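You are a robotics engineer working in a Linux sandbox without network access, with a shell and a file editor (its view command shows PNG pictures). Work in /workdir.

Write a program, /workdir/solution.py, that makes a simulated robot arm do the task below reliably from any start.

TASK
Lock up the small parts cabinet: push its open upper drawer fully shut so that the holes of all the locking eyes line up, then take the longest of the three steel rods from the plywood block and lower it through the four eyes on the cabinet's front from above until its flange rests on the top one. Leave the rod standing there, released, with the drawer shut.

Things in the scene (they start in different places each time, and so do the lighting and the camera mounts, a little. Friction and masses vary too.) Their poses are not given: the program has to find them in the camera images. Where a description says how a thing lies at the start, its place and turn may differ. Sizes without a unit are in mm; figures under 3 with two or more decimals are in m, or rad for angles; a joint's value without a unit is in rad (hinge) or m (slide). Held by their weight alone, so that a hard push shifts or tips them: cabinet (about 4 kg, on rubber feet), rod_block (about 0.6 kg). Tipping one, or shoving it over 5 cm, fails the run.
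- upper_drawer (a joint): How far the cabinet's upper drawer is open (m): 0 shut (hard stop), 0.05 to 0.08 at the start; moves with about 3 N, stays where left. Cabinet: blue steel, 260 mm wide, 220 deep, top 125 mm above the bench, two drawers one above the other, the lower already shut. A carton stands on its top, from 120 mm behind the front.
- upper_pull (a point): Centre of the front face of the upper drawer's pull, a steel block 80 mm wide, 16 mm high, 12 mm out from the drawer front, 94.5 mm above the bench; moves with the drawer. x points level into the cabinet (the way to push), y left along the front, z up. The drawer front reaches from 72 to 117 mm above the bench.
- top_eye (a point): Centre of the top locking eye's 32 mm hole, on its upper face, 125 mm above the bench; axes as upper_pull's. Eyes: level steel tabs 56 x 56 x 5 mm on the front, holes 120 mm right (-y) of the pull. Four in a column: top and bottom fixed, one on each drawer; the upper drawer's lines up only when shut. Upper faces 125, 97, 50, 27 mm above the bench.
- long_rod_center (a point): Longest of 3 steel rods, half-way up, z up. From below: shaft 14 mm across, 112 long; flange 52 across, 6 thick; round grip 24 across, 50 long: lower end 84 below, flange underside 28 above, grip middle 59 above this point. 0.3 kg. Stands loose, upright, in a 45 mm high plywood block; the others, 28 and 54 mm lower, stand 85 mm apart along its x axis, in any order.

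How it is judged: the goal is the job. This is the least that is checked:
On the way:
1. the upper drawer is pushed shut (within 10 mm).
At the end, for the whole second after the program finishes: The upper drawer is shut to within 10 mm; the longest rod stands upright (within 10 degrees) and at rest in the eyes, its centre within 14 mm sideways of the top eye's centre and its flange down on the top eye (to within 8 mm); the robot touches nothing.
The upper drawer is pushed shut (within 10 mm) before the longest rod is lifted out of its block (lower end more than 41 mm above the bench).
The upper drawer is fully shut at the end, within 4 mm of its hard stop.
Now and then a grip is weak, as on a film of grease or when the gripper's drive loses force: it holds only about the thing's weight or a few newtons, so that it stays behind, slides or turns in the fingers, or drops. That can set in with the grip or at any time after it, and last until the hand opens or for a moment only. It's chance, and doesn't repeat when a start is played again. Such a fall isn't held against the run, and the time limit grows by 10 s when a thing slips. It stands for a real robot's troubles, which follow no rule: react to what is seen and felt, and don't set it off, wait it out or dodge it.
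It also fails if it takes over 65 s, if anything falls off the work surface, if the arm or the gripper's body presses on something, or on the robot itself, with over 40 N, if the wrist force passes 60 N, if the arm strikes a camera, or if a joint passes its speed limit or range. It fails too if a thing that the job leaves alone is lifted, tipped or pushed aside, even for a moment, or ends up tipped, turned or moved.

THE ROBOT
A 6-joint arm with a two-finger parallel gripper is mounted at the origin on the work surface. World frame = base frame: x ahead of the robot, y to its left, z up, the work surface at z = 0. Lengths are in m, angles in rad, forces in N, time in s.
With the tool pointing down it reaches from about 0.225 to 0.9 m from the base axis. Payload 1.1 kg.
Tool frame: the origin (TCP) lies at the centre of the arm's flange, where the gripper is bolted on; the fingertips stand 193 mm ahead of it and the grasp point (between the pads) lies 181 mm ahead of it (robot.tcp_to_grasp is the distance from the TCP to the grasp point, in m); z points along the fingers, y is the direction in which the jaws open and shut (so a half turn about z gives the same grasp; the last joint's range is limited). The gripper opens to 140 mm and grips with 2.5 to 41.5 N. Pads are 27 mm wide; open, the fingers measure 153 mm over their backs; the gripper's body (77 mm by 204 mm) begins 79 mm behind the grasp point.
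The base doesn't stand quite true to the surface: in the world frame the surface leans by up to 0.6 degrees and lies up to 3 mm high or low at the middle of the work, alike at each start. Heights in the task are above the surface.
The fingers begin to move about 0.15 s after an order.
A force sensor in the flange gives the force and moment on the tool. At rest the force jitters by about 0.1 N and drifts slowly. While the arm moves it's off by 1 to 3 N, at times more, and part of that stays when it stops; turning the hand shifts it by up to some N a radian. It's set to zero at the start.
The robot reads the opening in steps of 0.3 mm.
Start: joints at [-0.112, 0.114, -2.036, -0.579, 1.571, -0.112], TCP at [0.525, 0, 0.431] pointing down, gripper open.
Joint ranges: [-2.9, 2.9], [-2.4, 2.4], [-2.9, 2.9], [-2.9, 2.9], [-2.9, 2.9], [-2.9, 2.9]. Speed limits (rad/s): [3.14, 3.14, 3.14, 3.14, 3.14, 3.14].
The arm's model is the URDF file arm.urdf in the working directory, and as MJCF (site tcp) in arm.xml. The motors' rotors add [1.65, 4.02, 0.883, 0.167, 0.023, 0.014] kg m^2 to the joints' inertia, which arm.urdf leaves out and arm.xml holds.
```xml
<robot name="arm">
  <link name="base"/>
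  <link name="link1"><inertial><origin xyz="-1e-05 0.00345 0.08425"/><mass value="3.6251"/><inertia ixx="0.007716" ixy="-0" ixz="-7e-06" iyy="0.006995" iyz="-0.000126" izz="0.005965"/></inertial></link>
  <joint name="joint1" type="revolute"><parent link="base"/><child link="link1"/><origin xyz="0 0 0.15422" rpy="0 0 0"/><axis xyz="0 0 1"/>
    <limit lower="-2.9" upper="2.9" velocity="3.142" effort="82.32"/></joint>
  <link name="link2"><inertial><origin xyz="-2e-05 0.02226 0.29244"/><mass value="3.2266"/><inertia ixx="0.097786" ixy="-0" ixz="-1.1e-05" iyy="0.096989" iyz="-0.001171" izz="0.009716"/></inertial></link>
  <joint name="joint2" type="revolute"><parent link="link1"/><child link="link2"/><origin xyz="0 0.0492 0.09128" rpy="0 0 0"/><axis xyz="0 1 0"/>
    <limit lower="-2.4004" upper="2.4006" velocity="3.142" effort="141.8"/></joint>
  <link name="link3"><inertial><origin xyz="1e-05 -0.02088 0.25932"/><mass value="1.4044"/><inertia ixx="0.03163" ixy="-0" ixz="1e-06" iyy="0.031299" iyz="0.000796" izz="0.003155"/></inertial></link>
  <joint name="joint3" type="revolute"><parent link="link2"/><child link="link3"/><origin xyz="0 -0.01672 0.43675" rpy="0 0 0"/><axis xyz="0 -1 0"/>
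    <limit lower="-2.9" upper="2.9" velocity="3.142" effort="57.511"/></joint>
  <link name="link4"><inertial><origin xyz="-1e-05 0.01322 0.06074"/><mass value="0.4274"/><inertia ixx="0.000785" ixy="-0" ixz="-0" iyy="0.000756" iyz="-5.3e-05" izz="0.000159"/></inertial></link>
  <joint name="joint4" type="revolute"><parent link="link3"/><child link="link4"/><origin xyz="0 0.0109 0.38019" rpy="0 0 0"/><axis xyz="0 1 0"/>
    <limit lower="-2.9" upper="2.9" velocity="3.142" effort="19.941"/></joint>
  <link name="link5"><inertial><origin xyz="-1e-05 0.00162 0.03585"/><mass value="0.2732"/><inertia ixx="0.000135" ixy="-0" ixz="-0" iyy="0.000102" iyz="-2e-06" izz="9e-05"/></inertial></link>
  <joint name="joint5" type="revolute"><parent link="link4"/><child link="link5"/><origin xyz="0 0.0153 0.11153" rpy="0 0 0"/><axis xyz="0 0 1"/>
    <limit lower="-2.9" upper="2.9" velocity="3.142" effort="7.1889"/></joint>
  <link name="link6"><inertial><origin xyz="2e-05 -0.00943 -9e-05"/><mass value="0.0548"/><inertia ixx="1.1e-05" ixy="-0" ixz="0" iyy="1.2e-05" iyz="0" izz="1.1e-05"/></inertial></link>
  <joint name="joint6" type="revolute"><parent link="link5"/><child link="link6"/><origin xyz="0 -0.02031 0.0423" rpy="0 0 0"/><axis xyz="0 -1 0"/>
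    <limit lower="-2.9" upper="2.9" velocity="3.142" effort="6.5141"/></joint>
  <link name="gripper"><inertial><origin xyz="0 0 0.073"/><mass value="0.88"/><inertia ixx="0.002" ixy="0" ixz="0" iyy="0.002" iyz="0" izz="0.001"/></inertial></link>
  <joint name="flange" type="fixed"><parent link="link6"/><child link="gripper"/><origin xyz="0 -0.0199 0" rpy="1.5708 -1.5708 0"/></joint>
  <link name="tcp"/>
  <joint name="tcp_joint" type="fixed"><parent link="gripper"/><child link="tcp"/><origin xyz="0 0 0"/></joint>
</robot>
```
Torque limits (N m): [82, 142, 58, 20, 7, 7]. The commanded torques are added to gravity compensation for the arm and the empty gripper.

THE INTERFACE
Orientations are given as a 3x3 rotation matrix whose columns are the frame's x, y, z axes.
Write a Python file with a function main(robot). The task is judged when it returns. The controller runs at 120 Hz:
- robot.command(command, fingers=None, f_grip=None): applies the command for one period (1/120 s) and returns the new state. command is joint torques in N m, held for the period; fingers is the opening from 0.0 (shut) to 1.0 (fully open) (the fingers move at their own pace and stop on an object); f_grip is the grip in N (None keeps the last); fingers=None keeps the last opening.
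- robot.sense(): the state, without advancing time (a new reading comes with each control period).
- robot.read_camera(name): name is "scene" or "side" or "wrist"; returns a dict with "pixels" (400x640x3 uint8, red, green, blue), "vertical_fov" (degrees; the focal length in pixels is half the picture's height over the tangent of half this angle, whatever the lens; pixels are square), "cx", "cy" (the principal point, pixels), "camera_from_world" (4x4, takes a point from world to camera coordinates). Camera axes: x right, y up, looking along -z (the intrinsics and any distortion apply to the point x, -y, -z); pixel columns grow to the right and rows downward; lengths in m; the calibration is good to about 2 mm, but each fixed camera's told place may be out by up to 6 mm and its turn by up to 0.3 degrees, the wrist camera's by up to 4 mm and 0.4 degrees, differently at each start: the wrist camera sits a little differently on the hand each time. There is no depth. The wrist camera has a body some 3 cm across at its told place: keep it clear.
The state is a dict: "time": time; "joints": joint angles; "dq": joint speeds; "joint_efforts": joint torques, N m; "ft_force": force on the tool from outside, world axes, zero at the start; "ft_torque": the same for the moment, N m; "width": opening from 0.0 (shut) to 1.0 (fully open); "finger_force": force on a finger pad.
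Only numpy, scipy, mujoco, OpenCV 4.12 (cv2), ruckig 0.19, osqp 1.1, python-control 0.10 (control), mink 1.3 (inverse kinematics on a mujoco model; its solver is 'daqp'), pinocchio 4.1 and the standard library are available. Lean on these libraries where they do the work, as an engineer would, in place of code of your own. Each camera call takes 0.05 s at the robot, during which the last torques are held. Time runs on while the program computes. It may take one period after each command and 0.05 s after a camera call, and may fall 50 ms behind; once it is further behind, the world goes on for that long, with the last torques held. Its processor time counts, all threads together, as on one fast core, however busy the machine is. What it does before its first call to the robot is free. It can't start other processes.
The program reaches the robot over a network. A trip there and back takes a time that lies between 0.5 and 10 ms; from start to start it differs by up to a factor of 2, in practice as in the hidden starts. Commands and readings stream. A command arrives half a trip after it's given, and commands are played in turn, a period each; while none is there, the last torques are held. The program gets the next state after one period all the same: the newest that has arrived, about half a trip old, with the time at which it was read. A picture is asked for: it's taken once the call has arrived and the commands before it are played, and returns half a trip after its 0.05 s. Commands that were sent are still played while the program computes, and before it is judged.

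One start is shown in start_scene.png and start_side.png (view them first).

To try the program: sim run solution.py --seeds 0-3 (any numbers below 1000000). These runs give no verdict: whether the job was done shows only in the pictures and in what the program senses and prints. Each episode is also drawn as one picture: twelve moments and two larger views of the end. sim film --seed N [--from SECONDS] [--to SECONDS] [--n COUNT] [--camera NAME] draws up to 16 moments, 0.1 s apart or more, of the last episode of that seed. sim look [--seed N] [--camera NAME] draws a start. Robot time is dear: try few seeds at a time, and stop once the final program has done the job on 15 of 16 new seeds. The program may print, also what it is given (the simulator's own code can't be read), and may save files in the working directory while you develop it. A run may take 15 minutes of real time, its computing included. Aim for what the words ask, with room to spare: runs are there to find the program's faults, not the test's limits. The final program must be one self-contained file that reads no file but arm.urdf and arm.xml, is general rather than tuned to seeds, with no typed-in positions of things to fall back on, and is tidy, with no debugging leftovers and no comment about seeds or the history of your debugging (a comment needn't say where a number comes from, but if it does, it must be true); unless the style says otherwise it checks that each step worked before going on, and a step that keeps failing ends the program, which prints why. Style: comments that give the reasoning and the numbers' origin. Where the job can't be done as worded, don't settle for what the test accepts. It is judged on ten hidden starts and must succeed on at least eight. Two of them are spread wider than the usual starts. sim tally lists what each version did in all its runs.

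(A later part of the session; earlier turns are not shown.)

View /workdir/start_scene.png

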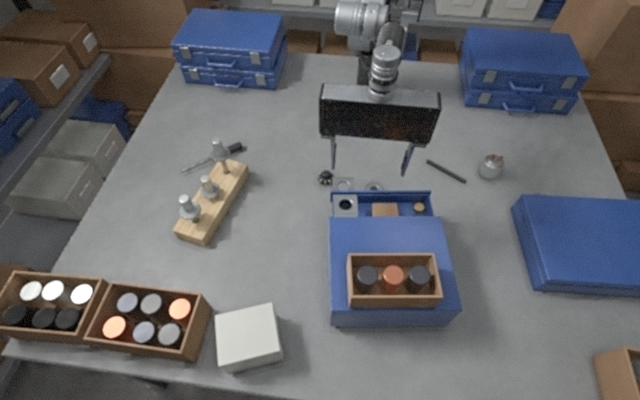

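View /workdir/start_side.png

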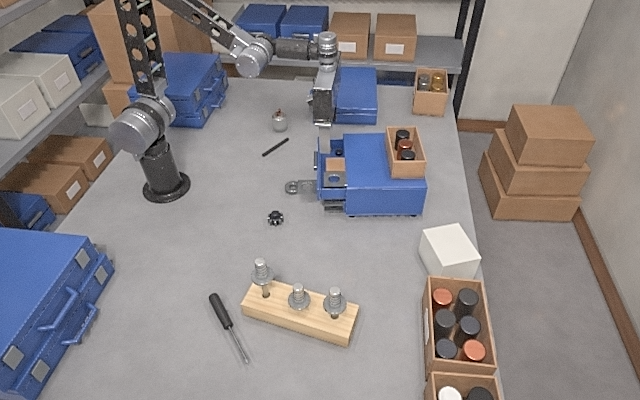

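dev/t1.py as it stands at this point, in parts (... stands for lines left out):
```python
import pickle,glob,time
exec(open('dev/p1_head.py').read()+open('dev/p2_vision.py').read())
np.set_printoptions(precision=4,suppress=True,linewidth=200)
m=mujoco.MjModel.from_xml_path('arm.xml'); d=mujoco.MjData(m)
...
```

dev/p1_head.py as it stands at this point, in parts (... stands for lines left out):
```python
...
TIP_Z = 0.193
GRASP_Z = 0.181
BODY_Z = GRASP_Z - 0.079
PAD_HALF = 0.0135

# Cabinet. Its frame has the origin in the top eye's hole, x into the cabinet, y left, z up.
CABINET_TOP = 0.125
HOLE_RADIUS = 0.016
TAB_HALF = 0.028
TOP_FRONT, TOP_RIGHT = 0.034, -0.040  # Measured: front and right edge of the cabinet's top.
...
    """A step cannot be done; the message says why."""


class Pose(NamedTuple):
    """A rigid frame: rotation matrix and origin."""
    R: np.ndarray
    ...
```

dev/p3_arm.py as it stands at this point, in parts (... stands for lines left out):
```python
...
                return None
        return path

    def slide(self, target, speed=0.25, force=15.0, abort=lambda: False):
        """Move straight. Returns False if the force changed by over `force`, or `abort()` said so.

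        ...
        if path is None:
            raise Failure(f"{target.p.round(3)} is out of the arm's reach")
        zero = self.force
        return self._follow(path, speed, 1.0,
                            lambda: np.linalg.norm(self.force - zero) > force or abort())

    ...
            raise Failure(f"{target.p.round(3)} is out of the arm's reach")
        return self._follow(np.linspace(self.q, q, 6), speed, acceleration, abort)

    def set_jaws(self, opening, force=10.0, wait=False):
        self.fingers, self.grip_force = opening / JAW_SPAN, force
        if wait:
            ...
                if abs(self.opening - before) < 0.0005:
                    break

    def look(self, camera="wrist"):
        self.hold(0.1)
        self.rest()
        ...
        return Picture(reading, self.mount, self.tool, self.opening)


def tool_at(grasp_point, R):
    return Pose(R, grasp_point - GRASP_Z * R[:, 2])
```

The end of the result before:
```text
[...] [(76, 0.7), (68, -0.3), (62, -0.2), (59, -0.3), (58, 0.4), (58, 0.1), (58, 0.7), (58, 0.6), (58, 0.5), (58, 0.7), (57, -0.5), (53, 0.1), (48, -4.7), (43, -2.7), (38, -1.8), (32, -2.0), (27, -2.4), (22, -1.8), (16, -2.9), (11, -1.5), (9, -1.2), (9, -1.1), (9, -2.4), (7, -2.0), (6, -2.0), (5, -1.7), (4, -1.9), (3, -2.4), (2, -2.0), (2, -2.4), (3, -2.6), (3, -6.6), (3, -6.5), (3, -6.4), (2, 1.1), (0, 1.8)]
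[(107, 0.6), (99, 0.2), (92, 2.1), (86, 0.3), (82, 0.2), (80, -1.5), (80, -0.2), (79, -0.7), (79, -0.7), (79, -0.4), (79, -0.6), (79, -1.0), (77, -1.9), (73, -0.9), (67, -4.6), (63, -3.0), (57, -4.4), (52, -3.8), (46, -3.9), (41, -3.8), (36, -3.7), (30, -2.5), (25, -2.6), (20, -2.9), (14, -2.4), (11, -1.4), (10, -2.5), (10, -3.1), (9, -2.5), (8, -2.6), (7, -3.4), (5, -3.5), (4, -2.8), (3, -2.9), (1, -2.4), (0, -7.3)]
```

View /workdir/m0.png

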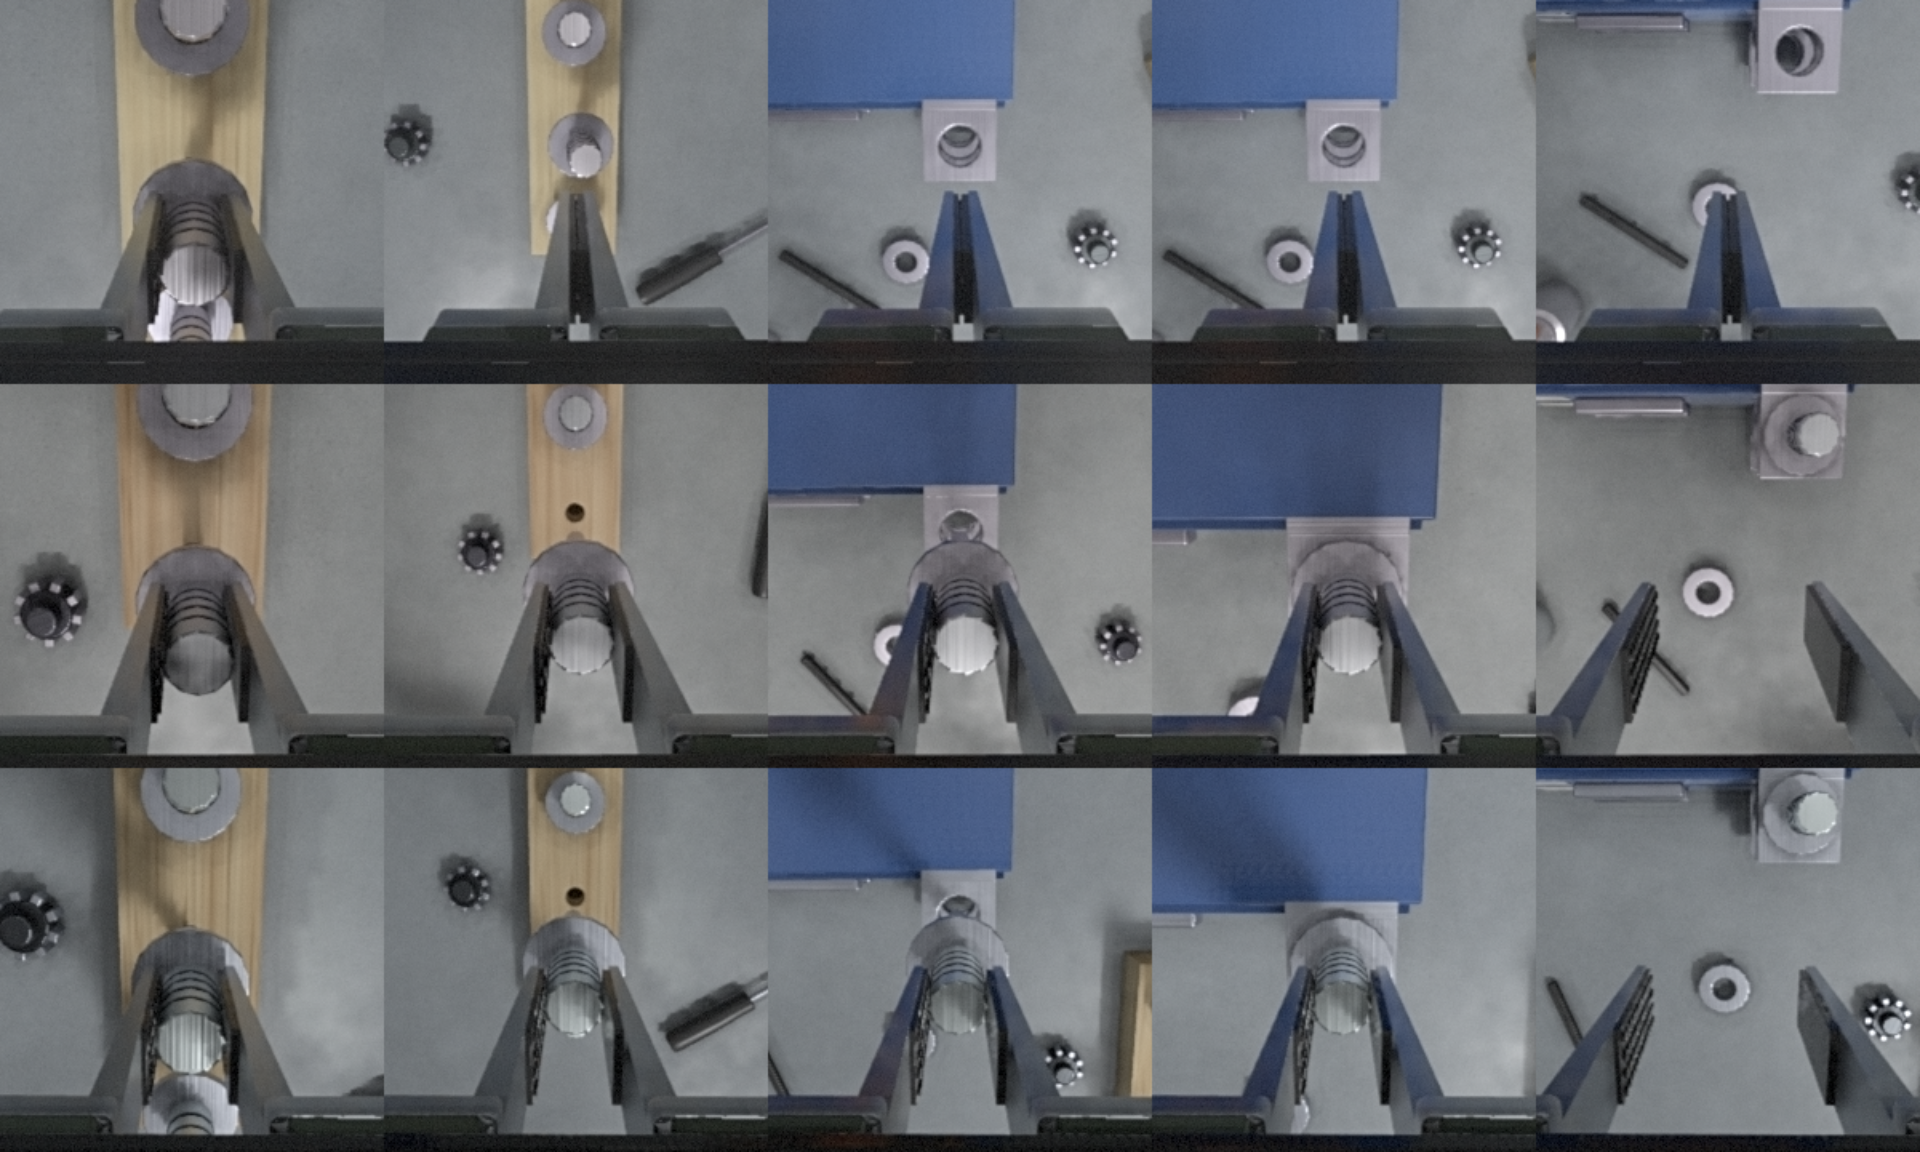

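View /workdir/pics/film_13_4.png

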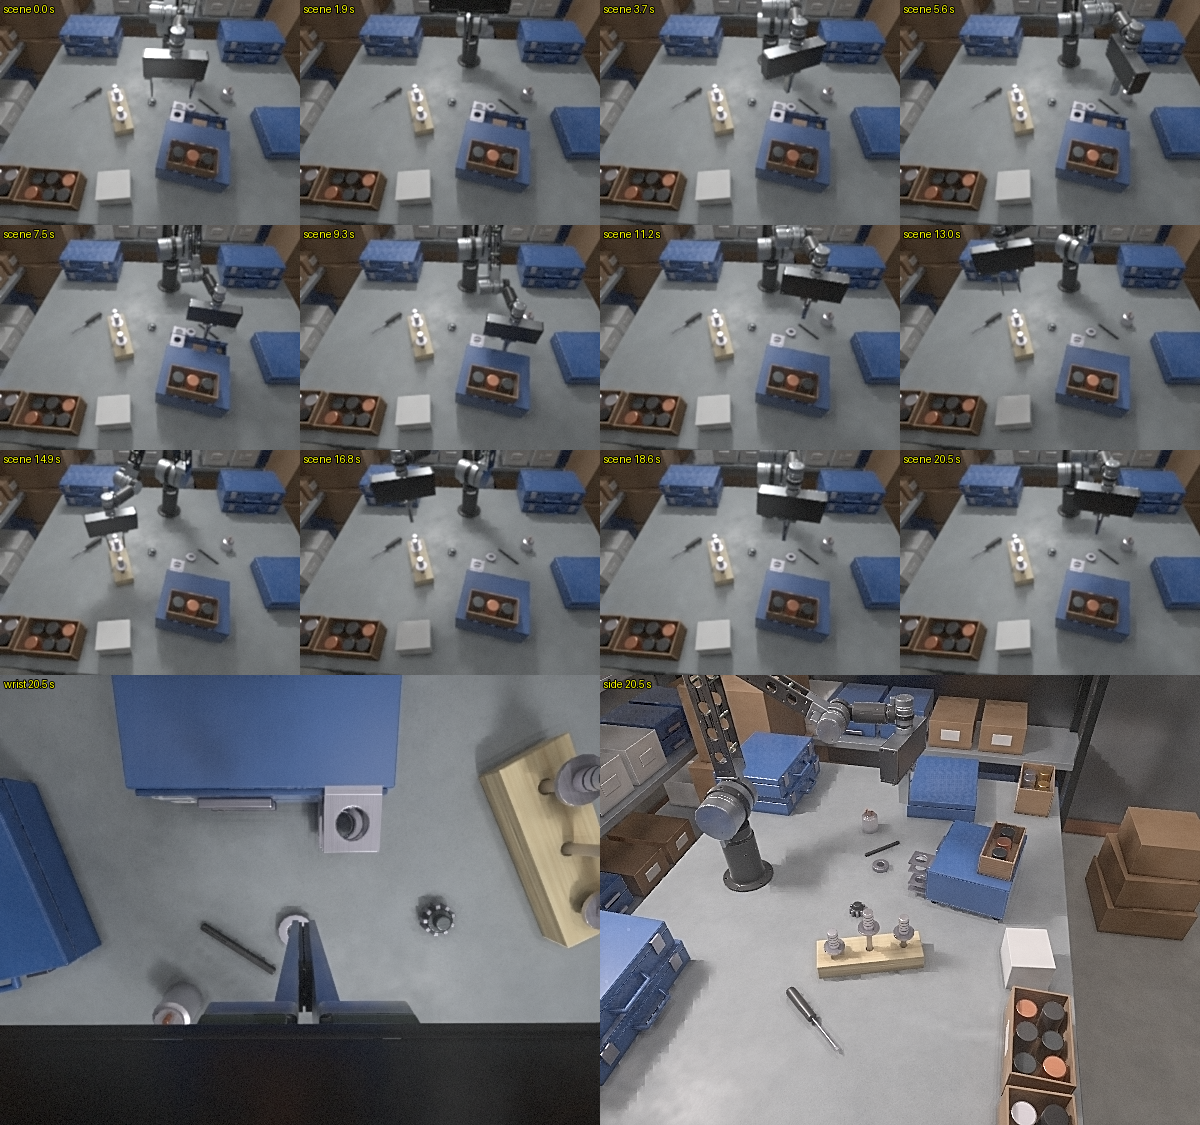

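```bash
cd /workdir; python - <<'E'
import re
s=open('dev/p2_vision.py').read()
a=s.index('def drawer_edges'); b=s.index('def block_edges'); s=s[:a]+s[b:]
s=s.replace('''    red, _, blue = np.moveaxis(colour, 2, 0)
    blueness = np.clip(((blue - red) / (blue + red + 10) - 0.10) / 0.06, -1, 1) * seen
''','')
s=s.replace('match_template(points, blueness, patches, np.radians(np.arange(-75, 76, 3)))','match_template(points, blueness(colour) * seen, patches,\n                                 np.radians(np.arange(-75, 76, 3)))')
s=s.replace('''def spot_cabinet(''','''def blueness(colour):
    """From -1 (grey or warmer) to 1 (the cabinet's blue), whatever the brightness."""
    red, blue = colour[..., 0], colour[..., 2]
    return np.clip(((blue - red) / (blue + red + 10) - 0.10) / 0.06, -1, 1)


def spot_cabinet(''')
s+='''def drawer_opening(cabinet, pictures):
    """How far out the blue ends, at the height of the drawer front's upper edge.

    The camera must be above or behind that edge, or the front's face would add to the blue.
    """
    openings = np.arange(-0.015, 0.12, 0.0005)
    x, y = np.meshgrid(TAB_HALF - openings, np.arange(0.04, 0.19, 0.003), indexing="ij")
    points = cabinet(np.dstack([x, y, np.full_like(x, DRAWER_TOP - CABINET_TOP)]))
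    blue, count = 0.0, 1e-6
    for picture in pictures:
        colour, seen = picture.sample(picture.project(points))
        blue, count = blue + (blueness(colour) * seen).sum(1), count + seen.sum(1)
    # Things in the drawer cover less than half its width, so the running sum peaks at the edge.
    return openings[np.cumsum(blue / count + 0.2).argmax()]


# ------------------------------------------------------------------------------------------------
# Searching for the rod when it may be far from where it was last seen. A guess is a row of six
# numbers: the flange's centre and the unit vector from the shaft to the grip.

FLANGE_MIDDLE = (FLANGE[1] + FLANGE[2]) / 2
# A cheap outline for trying thousands of guesses: x is square to the line of sight, and the origin
# is the flange's centre.
SKETCH = np.vstack(
    [circle(FLANGE[0], FLANGE_MIDDLE, 20), circle(GRIP[0], GRIP[2], 8)]
    + [line((side * radius, 0, low), (side * radius, 0, high), 0.009)
       for radius, low, high in (SHAFT, GRIP) for side in (-1, 1)]) - FLANGE_MIDDLE * np.r_[Z, 0, 0, 0]


def as_guess(rod):
    return np.r_[rod(FLANGE_MIDDLE * Z), rod.R[:, 2]]


def as_pose(guess):
    """The rod's frame for a guess, with y level."""
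    axis = guess[3:]
    y = unit(np.cross(Z, axis) + 1e-9 * Y)
    return Pose(np.column_stack([np.cross(y, axis), y, axis]), guess[:3] - FLANGE_MIDDLE * axis)


def edge_field(picture, before=None):
    """Edge strength times (cos, sin) of twice the edge's direction, so light and dark sides count alike.

    Given an earlier picture from the same place, only edges where the picture changed are kept.
    """
    gx, gy = (cv2.Sobel(picture.pixels, cv2.CV_32F, *order, scale=1 / 8) for order in ((1, 0), (0, 1)))
    energy = (gx ** 2 + gy ** 2).sum(2)
    field = np.dstack([(gy ** 2 - gx ** 2).sum(2), -2 * (gx * gy).sum(2)])
    gain = picture.clear / (energy + 8.0 ** 2)  # Saturates: a faint outline is as good as a bold one.
    if before is not None:
        exposure = np.median(picture.pixels[::4, ::4] / (before.pixels[::4, ::4] + 1))
        change = np.abs(picture.pixels - float(exposure) * before.pixels).max(2)
        gain *= np.clip(cv2.GaussianBlur(change, (0, 0), 2) / 6 - 1, 0, 1)
    return (field * gain[..., None]).astype(np.float32)


def rate_guesses(guesses, fields, blur):
    """How well each guess's outline runs along the edges in (picture, edge field) pairs."""
    centre, axis = guesses[:, :3], guesses[:, 3:]
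    total = 0.0
    for picture, field in fields:
        sideways = unit(np.cross(axis, centre - picture.camera.p))
        frames = np.stack([sideways, np.cross(axis, sideways), axis], 1)
        points = centre[:, None] + SKETCH[:, :3] @ frames
        uv = picture.project(points)
        u, v = np.moveaxis(picture.project(points + 1e-3 * SKETCH[:, 3:] @ frames) - uv, 2, 0)
        seen = cv2.remap(cv2.GaussianBlur(field, (0, 0), blur), uv.astype(np.float32), None,
                         cv2.INTER_LINEAR)
        total += ((seen[..., 0] * (u * u - v * v) + seen[..., 1] * 2 * u * v)
                  / (u * u + v * v + 1e-9)).mean(1)
    return total


def best_fit(guesses, ratings, pictures, shape, spread):
    """Fit the few best distinct guesses exactly. Returns the best pose and its support."""
    chosen = []
    for guess in guesses[np.argsort(-ratings)[:300]]:
        if len(chosen) < 4 and all(np.linalg.norm((guess - other) * [1, 1, 1, 0.1, 0.1, 0.1]) > 0.005
                                   for other in chosen):
            chosen.append(guess)
    poses = [fit(shape, as_pose(guess), spread, pictures, (3, 2, 2)) for guess in chosen]
    return max(((pose, support(shape, pose, pictures)) for pose in poses), key=lambda pair: pair[1])


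def evolve(guesses, fields, random):
    """Keep the best guesses and scatter new ones round them, ever more finely."""
    for blur, shift in ((3, 0.012), (2.5, 0.009), (2, 0.006), (1.5, 0.004), (1, 0.003), (1, 0.002)):
        best = guesses[np.argsort(-rate_guesses(guesses, fields, blur))[:80]]
        guesses = np.vstack([best, np.repeat(best, 12, 0)
                             + random.normal(size=(12 * len(best), 6)) * np.repeat([shift, 10 * shift], 3)])
        guesses[:, 3:] = unit(guesses[:, 3:])
        guesses[:, 2] = np.maximum(guesses[:, 2], FLANGE[0] - 0.006)  # Not into the bench.
    return guesses, rate_guesses(guesses, fields, 1)


def scatter_on_edges(picture, field, random, count=6000):
    """Guesses of a fallen rod with its flange on the rays through a field's edges."""
    strength = cv2.GaussianBlur(np.linalg.norm(field, axis=2), (0, 0), 3).astype(float) ** 2 + 1e-12
    row, column = np.unravel_index(
        random.choice(strength.size, count, p=strength.ravel() / strength.sum()), strength.shape)
    slope = (np.column_stack([column, row]) - picture.centre) / picture.focal * (1, -1)
    rays = np.column_stack([slope, -np.ones(count)]) @ picture.camera.R.T
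    # Most lie flat, on flange and lower end; the others lean on something or lie on top of it.
    flat = random.random(count) < 0.6
    height = np.where(flat, FLANGE[0], random.uniform(FLANGE[0], CABINET_TOP + 0.04, count))
    rise = np.where(flat, (FLANGE[0] - SHAFT[0]) / SHAFT[2], random.uniform(-0.5, 1.4, count))
    heading = random.uniform(0, 2 * np.pi, count)
    centres = picture.camera.p + rays * ((height - picture.camera.p[2]) / rays[:, 2])[:, None]
    return np.column_stack([centres, np.cos(rise) * np.cos(heading), np.cos(rise) * np.sin(heading),
                            np.sin(rise)])


'''
open('dev/p2_vision.py','w').write(s)
s=open('dev/p1_head.py').read()
s=s.replace("HOLE_RADIUS","DRAWER_TOP = 0.117\nHOLE_RADIUS")
open('dev/p1_head.py','w').write(s)
s=open('dev/p3_arm.py').read()
a=s.index('    def look(self'); b=s.index('def tool_at')
s=s[:a]+'''    def look(self):
        self.hold(0.1)
        self.rest()
        reading = self.robot.read_camera("wrist")
        self.state = self.robot.sense()
        return Picture(reading, self.mount, self.tool, self.opening)


'''+s[b:]
s=s.replace("def slide(self, target, speed=0.25, force=15.0, abort=lambda: False):","def slide(self, target, speed=0.25, force=15.0, abort=lambda: False, acceleration=1.0):").replace("self._follow(path, speed, 1.0,","self._follow(path, speed, acceleration,")
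a=s.index('    def swing'); b=s.index('    def set_jaws')
s=s[:a]+'''    def swing(self, target):
        """Move in joint space, for use above everything."""
        q = self.solve(target)
        if q is None:
            raise Failure(f"{target.p.round(3)} is out of the arm's reach")
        self._follow(np.linspace(self.q, q, 6), 0.6, 2.0, lambda: False)

'''+s[b:]
s+='''class Obstacles:
    """Simple solids for the hand, the wrist and the things found, for choosing where the hand fits."""

    def __init__(self, cabinet, block, other_rods, camera_on_hand):
        spec = mujoco.MjSpec.from_file("arm.xml")
        kinds = mujoco.mjtGeom

        def box(body, frame, low, high):
            quaternion = Rotation.from_matrix(frame.R).as_quat(scalar_first=True)
            return body.add_geom(type=kinds.mjGEOM_BOX, pos=frame(np.add(low, high) / 2),
                                 quat=quaternion, size=np.subtract(high, low) / 2)

        def capsule(body, radius, start, end):
            return body.add_geom(type=kinds.mjGEOM_CAPSULE, size=[radius, 0, 0], fromto=[*start, *end])

        world, hand, origin = spec.worldbody, spec.body("gripper"), level(np.zeros(3))
        things = [
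            box(world, origin, (-1, -1, -0.1), (2, 1, 0)),
            box(world, cabinet, (PULL[0], TOP_RIGHT, -CABINET_TOP), (TOP_BACK, TOP_LEFT, 0)),
            box(world, cabinet, (-TAB_HALF, -TAB_HALF, 0.02 - CABINET_TOP), (TAB_HALF, TAB_HALF, 0)),
            # The carton; its height is judged from the pictures, generously.
            box(world, cabinet, (TOP_FRONT + 0.11, TOP_RIGHT, 0), (TOP_BACK, TOP_LEFT, 0.09)),
            box(world, block, (-BLOCK_HALF[0], -BLOCK_HALF[1], -BLOCK_TOP), (*BLOCK_HALF, 0)),
            capsule(spec.body("link3"), 0.035, (0, 0, 0), (0, 0, 0.33))]
        for rod in other_rods:
            things += [box(world, rod, (-r, -r, low), (r, r, high)) for r, low, high in (FLANGE, GRIP)]
        gap = OPEN_FOR_ROD / 2
        parts = [  # The gripper's body has 5 mm added all round.
            box(hand, origin, (-0.044, -0.107, 0), (0.044, 0.107, BODY_Z + 0.005)),
            box(hand, origin, (-PAD_HALF, gap, BODY_Z), (PAD_HALF, gap + 0.007, TIP_Z)),
            box(hand, origin, (-PAD_HALF, -gap - 0.007, BODY_Z), (PAD_HALF, -gap, TIP_Z)),
            hand.add_geom(size=[0.03, 0, 0], pos=camera_on_hand)]
        wrist = capsule(spec.body("link4"), 0.06, (0, 0, 0), (0, 0, 0.15))
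        self.model = spec.compile()
        self.data = mujoco.MjData(self.model)
        self.pairs = [(a.id, b.id) for a in parts for b in things] + [
            (wrist.id, thing.id) for thing in things if thing.parent.name == "world"]

    def clear(self, q):
        """Whether the joint angles exist and keep 4 mm from everything."""
        if q is None:
            return False
        self.data.qpos[:] = q
        mujoco.mj_kinematics(self.model, self.data)
        return all(mujoco.mj_geomDistance(self.model, self.data, a, b, 0.01, None) > 0.004
                   for a, b in self.pairs)


'''
open('dev/p3_arm.py','w').write(s)
s=open('dev/p1_head.py').read()
s=s.replace("PAD_HALF = 0.0135\n","PAD_HALF = 0.0135\nOPEN_FOR_ROD = 0.052  # 14 mm of room on each side of the rod's grip.\nGRIP_FORCE = 41.0\n")
s=s.replace('''class Pose(''','''class Slip(Exception):
    """The rod is not, or not well, in the hand and has to be found and gripped anew."""


class Pose(''')
open('dev/p1_head.py','w').write(s)
E
cat > dev/p4_task.py <<'E'
# ------------------------------------------------------------------------------------------------
# The job

VIEW_HEIGHT = 0.45  # Of the TCP; the fingertips then pass some 5 cm above the carton.
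OVERVIEW_HEIGHT = 0.64
CAMERA_AHEAD = 0.07  # About how far the wrist camera sits along the tool's x axis.
# The rod's lower end is carried this far above the top eye: the rod would leave the fingers before
# it slid down far enough to strike the cabinet.
CARRY_GAP = 0.045


class Job:
    def __init__(self, robot):
        self.arm = Arm(robot)
        self.random = np.random.default_rng(0)
        self.cabinet = self.cabinet_views = None
        self.slot = None  # The longest rod's pose in the block.
        self.obstacles = None
        self.overview = None  # The bench before the rod was touched.
        self.held = None  # The rod's pose in the tool frame.

    def say(self, text):
        print(f"{self.arm.state['time']:5.1f} s: {text}")

    def run(self):
        rough_block = self.survey()
        self.shut_drawer()
        rod, pictures = self.find_longest_rod(rough_block)
        for _ in range(5):
            try:
                self.pick(rod, pictures)
                self.insert()
                if self.seated([self.let_go(), self.view_front()]):
                    break
                self.say("the rod is not seen seated")
            except Slip as slip:
                self.say(slip)
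                self.let_go()
            rod, pictures = self.find_rod_again()
            if rod is None:
                break
        else:
            raise Failure("the rod is still not in the eyes after five tries")
        opening = drawer_opening(self.cabinet, [self.view_front()])
        if opening > 0.004:
            raise Failure(f"the rod is in, but the drawer stands {1000 * opening:.0f} mm open")
        self.say("done: the drawer is shut and the rod stands in the eyes")

    # Looking

    def view(self, point, yaw, height=VIEW_HEIGHT):
        """A picture with the camera above a point, or as near to that as the arm reaches well."""
        R = hand_down(yaw)
        place = (point - CAMERA_AHEAD * R[:, 0])[:2]
        place = unit(place) * np.clip(np.linalg.norm(place), 0.28, 0.75)
        self.arm.swing(Pose(R, np.r_[place, height]))
        return self.arm.look()

    def view_front(self, yaw=0.0):
        """From above the cabinet's front edge, between the eye and the pull."""
        return self.view(self.cabinet([TOP_FRONT, 0.05, 0]), self.cabinet.yaw + yaw)

    def view_overview(self):
        """From high above the rod's way to the cabinet."""
        return self.view((self.slot.p + self.cabinet.p) / 2, 0.0, OVERVIEW_HEIGHT)

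    def measure_cabinet(self, new_views):
        self.cabinet_views += new_views
        self.cabinet = fit(cabinet_edges, self.cabinet, [0.01, 0.01, 0.005, 0.007, 0.007, 0.05],
                           self.cabinet_views, (6, 4, 2, 2, 2), calibrate=True)
        # A right fit shows 0.7 to 0.9 of the edges, a wrong one about 0.3.
        if min(support(cabinet_edges, self.cabinet, [view]) for view in new_views) < 0.5:
            raise Failure("the cabinet's edges do not match the pictures")

    def survey(self):
        """Find the cabinet exactly and the block roughly; returns the block's pose."""
        arm = self.arm
        arm.set_jaws(0.0)  # Shut fingers hide least, and they are what pushes the drawer.
        # Raised from the start pose and tipped so that the part of the picture that the hand
        # leaves free is centred on the middle of the arm's reach.
        above_start = np.r_[arm.goal.p[:2] - [0.025, 0], OVERVIEW_HEIGHT]
        for aside in (0.0, 0.12, -0.12):  # Glare or the fingers may spoil one viewpoint.
            arm.swing(Pose(turn(-0.14 * Y) @ hand_down(0), above_start + aside * Y))
            arm.hold(0.2)
            picture = arm.look()
            cabinet, _ = spot_cabinet(picture)
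            self.cabinet = fit(cabinet_edges, cabinet, [0.01, 0.01, 0.003, 0, 0, 0.05], [picture])
            block, wood = spot_block(picture)
            if support(cabinet_edges, self.cabinet, [picture]) > 0.6 and wood > 0.35:
                break
        else:
            raise Failure("the cabinet or the block is not to be seen")
        # An error in the camera's mount turns with the hand, so two nearly opposite turns reveal it.
        self.cabinet_views = [picture]
        self.measure_cabinet([self.view_front(1.3), self.view_front(-1.3)])
        self.say(f"top eye at {self.cabinet.p.round(3)}, cabinet turned {self.cabinet.yaw:.2f} rad")
        return block

    def find_longest_rod(self, block):
        """Returns the rod's pose and the pictures that show it."""
        for _ in range(3):
            # From straight above, the block's sides cannot be taken for its top. The camera sees
            # less ahead than behind, hence the 5 cm.
            above = self.view(block(0.05 * X), block.yaw, VIEW_HEIGHT + 0.03)
            block = fit(block_edges, spot_block(above)[0], [0.01, 0.01, 0.002, 0, 0, 0.05], [above],
                        (8, 6, 4, 2))
            # The slanting views taken of the cabinet tell the rods' heights apart.
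            pictures = [above, self.cabinet_views[0], self.cabinet_views[-1]]
            rods = [[block @ level([slot * ROD_PITCH, 0, ROD_FOOT - BLOCK_TOP - shorter])
                     for shorter in ROD_SHORTER] for slot in (-1, 0, 1)]
            votes = np.array([[support(rod_head_edges, rod, pictures) for rod in row] for row in rods])
            orders = sorted(itertools.permutations(range(3)), key=lambda o: -votes[range(3), o].sum())
            lead = votes[range(3), orders[0]].sum() - votes[range(3), orders[1]].sum()
            if support(block_edges, block, [above]) > 0.6 and lead > 0.15:
                break
        else:
            raise Failure("cannot tell which rod is the longest")
        standing = [row[size] for row, size in zip(rods, orders[0])]
        self.slot = fit(rod_head_edges, standing.pop(orders[0].index(0)),
                        [0.003, 0.003, 0.002, 0, 0, 0], pictures, (4, 2, 2))
        self.obstacles = Obstacles(self.cabinet, block, standing, above.tool.inverse()(above.camera.p))
        self.overview = self.view_overview()
        self.say(f"longest rod at {self.slot.p.round(3)}")
        return self.slot, [above, self.overview]

    def seated(self, pictures):
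        """Whether the pictures show the rod upright with its flange on the top eye."""
        play = np.arange(-0.009, 0.0091, 0.003)
        # With its lower end caught on one of the lower two eyes it would stand 14 or 37 mm higher.
        guesses = np.array([np.r_[self.cabinet([x, y, FLANGE_MIDDLE - FLANGE[1] + gap]), Z]
                            for x in play for y in play for gap in (0, 0.014, 0.037)])
        ratings = rate_guesses(guesses, [(p, edge_field(p)) for p in pictures], 1)
        rod, share = best_fit(guesses, ratings, pictures, rod_head_edges, [0.004] * 3 + [0] * 3)
        flange = self.cabinet.inverse()(rod(FLANGE[1] * Z))
        self.say(f"DBG seated {share:.2f} {flange}")
        return share > 0.45 and np.hypot(*flange[:2]) < 0.011 and abs(flange[2]) < 0.005

    def in_slot(self, pictures):
        """The rod's pose if it stands in its hole, where it can lean by some 6 degrees; else None."""
        leans = np.arange(-0.12, 0.121, 0.015)
        guesses = np.array([as_guess(self.slot.nudged(np.array([0, 0, 0, a, b, 0])))
                            for a in leans for b in leans])
        ratings = rate_guesses(guesses, [(p, edge_field(p)) for p in pictures], 1)
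        rod, share = best_fit(guesses, ratings, pictures, rod_head_edges,
                              [0.001, 0.001, 0.002, 0.03, 0.03, 0])
        self.say(f"DBG in_slot {share:.2f} {rod.p - self.slot.p} {rod.R[:, 2]}")
        return rod if share > 0.55 else None

    def find_rod_again(self):
        """The rod's pose and pictures of it after a slip. The pose is None if it fell into the eyes."""
        for _ in range(3):  # It may still be rolling.
            overview = self.view_overview()
            if self.in_slot([overview]) is not None:
                pictures = [overview, self.view(self.slot.p + 0.04 * X, 0.0)]
                rod = self.in_slot(pictures)
                if rod is not None:
                    self.say("the rod stands in the block")
                    return rod, pictures
            news = (overview, edge_field(overview, self.overview))
            guesses, ratings = evolve(scatter_on_edges(*news, self.random), [news], self.random)
            rough = as_pose(guesses[ratings.argmax()])
            # Two closer views, from either side of the rod, give its height and slope.
            middle = rough(GRIP[2] / 2 * Z)
            pictures = [self.view(middle + 0.03 * X + side * rough.R[:, 1], 0.0) for side in (-0.07, 0.07)]
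            if np.linalg.norm((rough(FLANGE[1] * Z) - self.cabinet.p)[:2]) < 0.05 and self.seated(pictures):
                return None, pictures
            fields = [news] + [(picture, edge_field(picture)) for picture in pictures]
            guesses = np.vstack([guesses, scatter_on_edges(*news, self.random, 3000)])
            rod, share = best_fit(*evolve(guesses, fields, self.random), pictures, rod_edges,
                                  [0.005, 0.005, 0.005, 0.05, 0.05, 0])
            self.say(f"DBG lost {ratings.max():.2f} {as_guess(rough)} -> {as_guess(rod)} {share:.2f}")
            if share > 0.45:
                self.say(f"the rod has fallen to {rod(FLANGE[1] * Z).round(3)}")
                return rod, pictures
        raise Failure("the rod has fallen and cannot be found")

    def check_hold(self):
        """Look at the rod in the hand. Between flat pads it can slide, and turn about their normal."""
        picture = self.arm.look()
        if self.lost():
            raise Slip("the rod has left the fingers")
        tool, grasp = picture.tool, GRASP_Z * Z
        pitches = np.radians(np.arange(-90, 91, 1.5))
        turns = Rotation.from_rotvec(np.outer(pitches, Y)).as_matrix()
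        flange, axis = np.split(as_guess(self.held), 2)
        guesses = np.vstack([np.hstack([tool(grasp + turns @ (flange - slid * axis - grasp)),
                                        turns @ axis @ tool.R.T])
                             for slid in np.arange(-0.03, 0.046, 0.002)])
        # The fingertips cannot pass the flange, and a rod that slid past its end would be gone.
        reach = ((tool(grasp) - guesses[:, :3]) * guesses[:, 3:]).sum(1)
        guesses = guesses[(reach > 0.012) & (reach < GRIP[2] - FLANGE_MIDDLE + 0.012)]
        ratings = rate_guesses(guesses, [(picture, edge_field(picture))], 1)
        options = [self.between_pads(tool.inverse() @ as_pose(guess))
                   for guess in guesses[np.argsort(-ratings)[:12]]]
        shares = [support(rod_edges, tool @ option, [picture]) for option in options]
        moved = fit(rod_edges, tool @ options[np.argmax(shares)], [0.002, 0, 0.003, 0, 0.02, 0],
                    [picture], (2, 2))
        old, new = (support(rod_edges, pose, [picture]) for pose in (tool @ self.held, moved))
        moved = tool.inverse() @ moved
        shift = np.linalg.norm(moved.p - self.held.p)
        self.say(f"DBG hold {old:.2f} {new:.2f} {moved.p - self.held.p} {moved.R[:, 2]} {self.arm.state['finger_force']:.1f}")
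        if shift > 0.004 and new > old + 0.12:
            self.say(f"the rod has moved in the fingers, its lower end by {1000 * shift:.0f} mm")
            self.held = moved

    @staticmethod
    def between_pads(rod):
        """The nearest pose, in the tool frame, that flat pads allow: the axis in the plane y = 0."""
        flange, axis = np.split(as_guess(rod) * [1, 0, 1, 1, 0, 1], 2)
        axis = unit(axis)
        return Pose(np.column_stack([np.cross(Y, axis), Y, axis]), flange - FLANGE_MIDDLE * axis)

    # The drawer

    def shut_drawer(self):
        arm = self.arm
        opening = drawer_opening(self.cabinet, self.cabinet_views[1:])
        for _ in range(3):
            self.say(f"drawer {1000 * opening:.0f} mm open")
            before = self.cabinet

            def pusher(out):
                """The shut fingers' front edges on the pull, the drawer being `out` open."""
                return tool_at(before(PULL + [-out - PAD_HALF, 0, 0.002]), hand_down(before.yaw))

            start = pusher(opening + 0.02)
            arm.swing(start.shifted(0.15 * Z))
            if not arm.slide(start, 0.2, 8):
                arm.slide(start.shifted(0.15 * Z), force=30)
                raise Failure("the fingers met something on their way down to the drawer's pull")
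            arm.hold(0.15)
            # The drawer takes about 3 N. Some 10 N more means the hard stop, and that is still far
            # less than would move 4 kg on rubber.
            arm.slide(pusher(0.010), 0.08, 12)
            stopped = not arm.slide(pusher(-0.012), 0.02, 9)
            arm.hold(0.1)
            felt = PULL[0] - PAD_HALF - before.inverse()(arm.tool(GRASP_Z * Z))[0]
            back = arm.goal.shifted(-0.015 * before.R[:, 0])
            arm.slide(back, 0.1, 30)
            arm.slide(back.shifted(0.15 * Z))
            picture = self.view_front()
            now = fit(cabinet_edges, before, [0.01, 0.01, 0, 0, 0, 0.05], [picture], (8, 4, 2, 2))
            if np.linalg.norm(now.p - before.p) > 0.003:  # Shifted: the earlier views are out of date.
                self.cabinet = now
            else:
                self.measure_cabinet([picture])
            opening = drawer_opening(self.cabinet, [picture])
            self.say(f"DBG {stopped} felt {felt:.4f} seen {opening:.4f}")
            if stopped and opening < 0.003:
                self.say("drawer shut")
                return
        raise Failure("the drawer does not shut")

    # The rod

    def lost(self):
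        return self.arm.opening < 2 * GRIP[0] - 0.005

    def grip_watch(self):
        """A test for a move's `abort`: the rod is gone, or the pads' force has just sagged."""
        firm = self.arm.state["finger_force"]
        return lambda: self.lost() or self.arm.state["finger_force"] < 0.8 * firm

    def holding_pose(self, held, R, gap):
        """The tool pose that holds the rod over the hole, its lower end `gap` above the top eye."""
        return Pose(R, self.cabinet(gap * Z) - R @ held.p)

    def plan_carry(self, held, q):
        """From joint angles q, the tool orientation that stands the rod upright with the least
        turning and leaves room for the hand all the way down into the eyes; or None."""
        start = self.arm.forward(q)
        upright = Rotation.align_vectors(self.cabinet.R[:, 2], (start @ held).R[:, 2])[0].as_matrix()
        for yaw in sorted(np.radians(np.arange(-180, 180, 20)), key=abs):
            R = turn(yaw * self.cabinet.R[:, 2]) @ upright @ start.R
            down = self.holding_pose(held, R, -SHAFT[2])
            if self.obstacles.clear(self.arm.solve(down)):
                way = self.arm.line_to(self.holding_pose(held, R, CARRY_GAP), q)
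                way_down = way and self.arm.line_to(down, way[-1])
                if way_down and all(map(self.obstacles.clear, way + way_down)):
                    return R
        return None

    def carry_height(self, held):
        """The grasp point's height from which the rod, however turned, clears the eye by CARRY_GAP."""
        return self.cabinet.p[2] + CARRY_GAP + held.inverse()(GRASP_Z * Z)[2]

    def raised(self, tool, height):
        return tool.shifted(max(0.0, height - tool(GRASP_Z * Z)[2]) * Z)

    def plan_grasp(self, rod):
        """The tool's pose in the rod's frame.

        A standing rod is taken along its axis. A lying one is taken aslant, so that the hand leans
        about as much one way when it picks as the other way when it inserts.
        """
        options = []
        for slant in np.radians([0, 20, 40, 50, 60, 70]):
            # The pads' foremost corner stays 5 to 8 mm from the flange: a deep grip leaves most
            # room to slide.
            height = (FLANGE[2] + 0.005 + (TIP_Z - GRASP_Z) * np.cos(slant)
                      + (PAD_HALF + 0.003) * np.sin(slant))
            for roll in np.radians(np.arange(0, 360, 10)):
                grasp = tool_at(height * Z, hand_down(roll) @ turn(-slant * Y))
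                tool = rod @ grasp
                lean = np.arccos(np.clip(-tool.R[2, 2], -1, 1))
                if lean < 1.0:
                    options.append((lean ** 2 + slant ** 2 + 0.01 * abs(tool.yaw), grasp))
        for _, grasp in sorted(options, key=lambda option: option[0]):
            tool, held = rod @ grasp, grasp.inverse()
            poses = (tool, tool @ level(-0.04 * Z), tool @ level(-0.08 * Z), tool.shifted(0.05 * Z),
                     self.raised(tool, self.carry_height(held)))
            if (all(self.obstacles.clear(self.arm.solve(pose)) for pose in poses)
                    and self.plan_carry(held, self.arm.solve(poses[-1])) is not None):
                return grasp
        raise Failure("the hand cannot get at the rod where it is")

    def pick(self, rod, pictures):
        """Grip the rod and lift it clear."""
        arm = self.arm
        arm.set_jaws(OPEN_FOR_ROD)
        grasp = self.plan_grasp(rod)
        ready = rod @ grasp @ level(-0.08 * Z)
        arm.swing(self.raised(ready, 0.26))
        if not arm.slide(ready, 0.25, 8):
            raise Slip("the hand met something on its way to the rod")
        close = arm.look()
        standing = rod.R[2, 2] > 0.98
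        shape = rod_head_edges if standing else rod_edges
        slope = 0.0 if standing else 0.02
        rod = fit(shape, rod, [0.003, 0.003, 0.002, slope, slope, 0], pictures + [close], (4, 2, 2))
        self.say(f"DBG close {support(shape, rod, [close]):.2f} {as_guess(rod)} tool {(rod @ grasp).R[:, 2]}")
        if support(shape, rod, [close]) < 0.35:
            raise Slip("the rod is not where it was seen")
        if not arm.slide(rod @ grasp, 0.12, 7):
            raise Slip("the fingers met something beside the rod")
        arm.hold(0.1)
        arm.set_jaws(0.0, GRIP_FORCE, wait=True)
        if abs(arm.opening - 2 * GRIP[0]) > 0.004 or arm.state["finger_force"] < 0.8 * GRIP_FORCE:
            raise Slip("the grip is not firm")
        self.held = self.between_pads(arm.tool.inverse() @ rod)

        gripped = arm.goal
        arm.load = ROD_WEIGHT
        if not arm.slide(self.raised(gripped, self.carry_height(self.held)), 0.18, 15, self.grip_watch()):
            # While the rod is still in its hole, or just off the bench, it is safest to set it down
            # again and take a new grip.
            if arm.goal.p[2] - gripped.p[2] < 0.04 and not self.lost():
                arm.slide(gripped, 0.05, 6)
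                raise Slip("the grip gave or the rod caught as it was lifted, so it was set down")
        self.say("rod lifted")

    def carry(self, offset):
        """Bring the rod upright over the eyes, looking at it again whenever the grip gives."""
        arm = self.arm
        for _ in range(6):
            self.check_hold()
            rod = self.cabinet.inverse() @ arm.goal @ self.held
            if np.hypot(*(rod.p - offset)[:2]) < 0.002 and rod.R[2, 2] > np.cos(0.02) and rod.p[2] > 0.003:
                return
            # A weak grip has little to spare for speeding up.
            acceleration = 1.0 if arm.state["finger_force"] > 0.8 * GRIP_FORCE else 0.4
            watch = self.grip_watch()
            high = self.raised(arm.goal, self.carry_height(self.held))
            if high.p[2] - arm.goal.p[2] > 0.005 and not arm.slide(high, 0.18, 15, watch, acceleration):
                continue
            arm.rest()
            R = self.plan_carry(self.held, arm.q)
            if R is None:
                raise Failure("the rod has turned in the fingers so that it cannot be stood in the eyes")
            # The sensor's zero shifts as the hand turns, hence the wide force limit.
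            arm.slide(self.holding_pose(self.held, R, CARRY_GAP).shifted(self.cabinet.R @ offset),
                      0.35, 25, watch, acceleration)
        raise Failure("the rod cannot be brought over the eyes")

    def insert(self):
        """Lower the rod through the eyes until its flange is felt on the top one."""
        arm, up = self.arm, self.cabinet.R[:, 2]
        # The hole leaves 9 mm all round. The pads fix the rod in one direction, so if it still
        # catches, the error lies along them.
        for along in (0.0, 0.0, 0.006, -0.006):
            pads = np.cross(arm.goal.R[:, 1], up) @ self.cabinet.R
            self.carry(along * unit(pads))
            for _ in range(3):
                gap = self.flange_gap()
                # Brisk until 8 mm remain, then slowly until it is felt to bear.
                if gap > 0.009 and not arm.slide(arm.goal.shifted((0.008 - gap) * up), 0.07, 6, self.lost):
                    break
                if not arm.slide(arm.goal.shifted(-0.016 * up), 0.02, 5, self.lost):
                    break
                self.check_hold()
            self.check_hold()
            self.say(f"DBG gap {self.flange_gap():.4f}")
            if self.flange_gap() < 0.007:
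                self.say("flange on the top eye")
                return
            self.say(f"the rod caught with its flange {1000 * self.flange_gap():.0f} mm up")
            arm.slide(self.raised(arm.goal, self.carry_height(self.held)), 0.12, 25, self.lost)
        raise Failure("the rod does not go through the eyes")

    def flange_gap(self):
        return (self.cabinet.inverse() @ self.arm.tool @ self.held)(FLANGE[1] * Z)[2]

    def let_go(self):
        """Open, draw the fingers back the way they came, and go up. Returns a picture from there."""
        arm = self.arm
        arm.load = 0.0
        arm.set_jaws(OPEN_FOR_ROD, GRIP_FORCE, wait=True)
        if arm.goal(GRASP_Z * Z)[2] < 0.25:
            if arm.goal.R[2, 2] > -0.99:
                arm.slide(arm.goal @ level(-0.06 * Z), 0.15, 25)
            arm.slide(self.raised(arm.goal, 0.26), 0.25, 25)
        return arm.look()


def main(robot):
    job = Job(robot)
    try:
        job.run()
    except Failure as failure:
        job.say(f"giving up: {failure}")
        job.arm.rest()
E
cat > dev/t6.py <<'E'
exec(open('dev/t3.py').read()); exec(open('dev/p3_arm.py').read()+open('dev/p4_task.py').read())
class A:
    state={'time':0,'finger_force':0}; opening=.024
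for f in sorted(glob.glob('data/run_2141*')):
    P,mount,L=load(f); print(f)
    cab,_=spot_cabinet(P[0]); V=[P[i] for i in (0,3,4,5)]
    cab=fit(cabinet_edges,cab,[.01,.01,.005,.007,.007,.05],V,(8,6,4,2,2,2),True)
    print('open',drawer_opening(cab,P[3:5]),drawer_opening(cab,P[5:6]))
    j=Job.__new__(Job); j.arm=A(); j.cabinet=cab
    j.held=Job.between_pads(Pose(hand_down(0),(GRASP_Z+.135)*Z))
    j.slot=level((P[8].tool@j.held).p)
    j.in_slot([P[0]]);j.in_slot([P[0],P[6]]); j.in_slot([P[9]])
    if len(P)>12:
      for p in P[8:12]:
        j.arm.look=lambda:p; t=time.time(); j.check_hold()
      print(time.time()-t)
    j.seated([P[-1]]); j.seated([P[5],P[4]])
b=spot_block(P[6])[0]; o=Obstacles(cab,b,[j.slot],[.07,0,.02]); print(len(o.pairs))
E
python dev/t6.py
```

```text
data/run_214121464.pkl
open 0.05550000000000006 0.0030000000000000165
  0.0 s: DBG in_slot 0.75 [-0.     -0.     -0.0002] [0.0017 0.0125 0.9999]
  0.0 s: DBG in_slot 0.74 [-0.0002  0.     -0.0013] [0.0032 0.0026 1.    ]
  0.0 s: DBG in_slot 0.25 [ 0.0001 -0.     -0.0001] [0.0425 0.0236 0.9988]
  0.0 s: DBG hold 0.49 0.55 [-0.1089  0.      0.0063] [ 0.611  -0.     -0.7916] 0.0
  0.0 s: DBG hold 0.53 0.58 [-0.1017 -0.      0.0132] [ 0.5655 -0.     -0.8247] 0.0
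  0.0 s: DBG hold 0.53 0.61 [-0.0922  0.      0.0063] [ 0.5463 -0.     -0.8376] 0.0
  0.0 s: DBG hold 0.33 0.56 [-0.0936  0.      0.0078] [ 0.5482  0.     -0.8364] 0.0
  0.0 s: the rod has moved in the fingers, its lower end by 94 mm
0.05327630043029785
  0.0 s: DBG seated 0.71 [ 0.0002 -0.0012 -0.005 ]
  0.0 s: DBG seated 0.44 [-0.0001  0.0104  0.0051]
data/run_214121831.pkl
open 0.05300000000000006 0.003500000000000017
  0.0 s: DBG in_slot 0.75 [ 0.     -0.0001 -0.0001] [-0.012  -0.0073  0.9999]
  0.0 s: DBG in_slot 0.72 [0.     0.     0.0005] [-0.0011 -0.0014  1.    ]
  0.0 s: DBG in_slot 0.36 [-0.  0.  0.] [0.0486 0.0298 0.9984]
  0.0 s: DBG hold 0.55 0.40 [-0.0556  0.      0.0095] [ 0.356  -0.     -0.9345] 0.0
  0.0 s: DBG hold 0.55 0.43 [-0.0568  0.      0.0133] [ 0.3554 -0.     -0.9347] 0.0
  0.0 s: DBG hold 0.56 0.39 [-0.0509  0.     -0.0016] [ 0.3573 -0.     -0.934 ] 0.0
  0.0 s: DBG hold 0.50 0.46 [-0.0473  0.     -0.0133] [ 0.3601 -0.     -0.9329] 0.0
0.0502314567565918
  0.0 s: DBG seated 0.67 [ 0.0003 -0.0005 -0.0023]
  0.0 s: DBG seated 0.31 [-0.0097 -0.001  -0.0005]
data/run_214122126.pkl
open 0.06950000000000008 0.0030000000000000165
  0.0 s: DBG in_slot 0.85 [-0.0001 -0.0001 -0.0002] [-0.002  -0.0011  1.    ]
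  0.0 s: DBG in_slot 0.78 [-0.     -0.0002 -0.001 ] [-0.0022  0.      1.    ]
  0.0 s: DBG in_slot 0.31 [ 0.0001 -0.0001 -0.0001] [0.0571 0.     0.9984]
  0.0 s: DBG hold 0.54 0.30 [-0.0487  0.     -0.0178] [ 0.3823 -0.     -0.9241] 0.0
  0.0 s: DBG hold 0.64 0.24 [-0.0493  0.     -0.0163] [ 0.3824  0.     -0.924 ] 0.0
  0.0 s: DBG hold 0.69 0.19 [-0.0516  0.     -0.0105] [ 0.3831  0.     -0.9237] 0.0
  0.0 s: DBG hold 0.35 0.22 [-0.0486  0.     -0.0178] [ 0.3818  0.     -0.9242] 0.0
0.04964327812194824
  0.0 s: DBG seated 0.70 [ 0.0005 -0.0007 -0.0052]
  0.0 s: DBG seated 0.29 [ 0.0092 -0.0027 -0.0007]
data/run_214126362.pkl
open 0.06950000000000008 0.003500000000000017
  0.0 s: DBG in_slot 0.76 [-0.0001 -0.0001 -0.0001] [-0.0019 -0.0006  1.    ]
  0.0 s: DBG in_slot 0.75 [ 0.0001  0.0004 -0.0006] [-0.008  -0.0145  0.9999]
  0.0 s: DBG in_slot 0.76 [-0.     -0.0002 -0.0001] [-0.0014 -0.0454  0.999 ]
  0.0 s: DBG seated 0.52 [-0.0003  0.0104  0.0146]
  0.0 s: DBG seated 0.32 [-0.0098  0.0035  0.0175]
data/run_214147188.pkl
open 0.06150000000000007 0.002500000000000016
  0.0 s: DBG in_slot 0.75 [ 0.0001 -0.0001  0.0002] [-0.0009 -0.0032  1.    ]
  0.0 s: DBG in_slot 0.74 [-0.0002 -0.0002  0.0006] [0.0009 0.002  1.    ]
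  0.0 s: DBG in_slot 0.32 [ 0.  0. -0.] [0.0363 0.1047 0.9938]
  0.0 s: DBG hold 0.54 0.24 [-0.0648  0.      0.0211] [ 0.3823  0.     -0.924 ] 0.0
  0.0 s: DBG hold 0.67 0.23 [-0.067   0.      0.0265] [ 0.3833 -0.     -0.9236] 0.0
  0.0 s: DBG hold 0.61 0.22 [-0.0563  0.      0.0005] [ 0.3825  0.     -0.924 ] 0.0
  0.0 s: DBG hold 0.41 0.27 [-0.0669 -0.      0.0267] [ 0.3832  0.     -0.9237] 0.0
0.050939321517944336
  0.0 s: DBG seated 0.69 [ 0.0018 -0.0013  0.0002]
  0.0 s: DBG seated 0.27 [ 0.0098 -0.0026 -0.0014]
data/run_214148414.pkl
open 0.07950000000000008 0.0015000000000000152
  0.0 s: DBG in_slot 0.76 [-0.     -0.0001 -0.0003] [-0.0022 -0.0025  1.    ]
  0.0 s: DBG in_slot 0.75 [-0.      0.     -0.0005] [-0.0024 -0.0001  1.    ]
  0.0 s: DBG in_slot 0.26 [-0.     -0.0001 -0.    ] [ 0.0475 -0.0115  0.9988]
  0.0 s: DBG hold 0.59 0.33 [0.0092 0.     0.0382] [-0.0522 -0.     -0.9986] 0.0
  0.0 s: DBG hold 0.48 0.48 [-0.0536  0.      0.0152] [ 0.333  -0.     -0.9429] 0.0
  0.0 s: DBG hold 0.56 0.48 [-0.0555  0.      0.0208] [ 0.3323 -0.     -0.9432] 0.0
  0.0 s: DBG hold 0.48 0.48 [-0.0515  0.      0.0103] [ 0.3319 -0.     -0.9433] 0.0
0.04934859275817871
  0.0 s: DBG seated 0.69 [ 0.0002 -0.0011 -0.003 ]
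  0.0 s: DBG seated 0.46 [0.0001 0.0102 0.0047]
data/run_214152917.pkl
open 0.07200000000000008 0.0030000000000000165
  0.0 s: DBG in_slot 0.67 [-0.0001 -0.     -0.0002] [-0.0037  0.0013  1.    ]
  0.0 s: DBG in_slot 0.64 [-0.0002 -0.     -0.0005] [-0.0038  0.0007  1.    ]
  0.0 s: DBG in_slot 0.26 [ 0.      0.     -0.0001] [0.0579 0.0433 0.9974]
  0.0 s: DBG hold 0.36 0.36 [-0.0688  0.      0.0307] [ 0.3833 -0.     -0.9236] 0.0
  0.0 s: DBG hold 0.44 0.38 [-0.0688  0.      0.0307] [ 0.3836  0.     -0.9235] 0.0
  0.0 s: DBG hold 0.52 0.36 [-0.0476  0.     -0.0108] [ 0.3576 -0.     -0.9339] 0.0
  0.0 s: DBG hold 0.39 0.42 [-0.0962  0.      0.0047] [ 0.5679 -0.     -0.8231] 0.0
0.051909685134887695
  0.0 s: DBG seated 0.77 [ 0.0003 -0.0008 -0.0053]
  0.0 s: DBG seated 0.25 [-0.0093  0.0032  0.0155]
data/run_214155965.pkl
open 0.07750000000000008 0.003500000000000017
  0.0 s: DBG in_slot 0.83 [-0.0001 -0.0001 -0.0004] [-0.0023 -0.0034  1.    ]
  0.0 s: DBG in_slot 0.79 [ 0.0001 -0.0001  0.0003] [0.001  0.0045 1.    ]
  0.0 s: DBG in_slot 0.29 [ 0.      0.     -0.0001] [ 0.0352 -0.0276  0.999 ]
  0.0 s: DBG hold 0.46 0.56 [-0.1055  0.      0.0032] [ 0.6089  0.     -0.7932] 0.0
  0.0 s: DBG hold 0.41 0.63 [-0.009   0.      0.0373] [ 0.0525 -0.     -0.9986] 0.0
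  0.0 s: the rod has moved in the fingers, its lower end by 38 mm
  0.0 s: DBG hold 0.62 0.63 [ 0.0044  0.     -0.0021] [ 0.0271 -0.     -0.9996] 0.0
  0.0 s: DBG hold 0.65 0.56 [-0.0007 -0.      0.0063] [ 0.0526  0.     -0.9986] 0.0
0.04856991767883301
  0.0 s: DBG seated 0.75 [ 0.0038 -0.0012 -0.0044]
  0.0 s: DBG seated 0.47 [-0.0002  0.0105  0.014 ]
39
```

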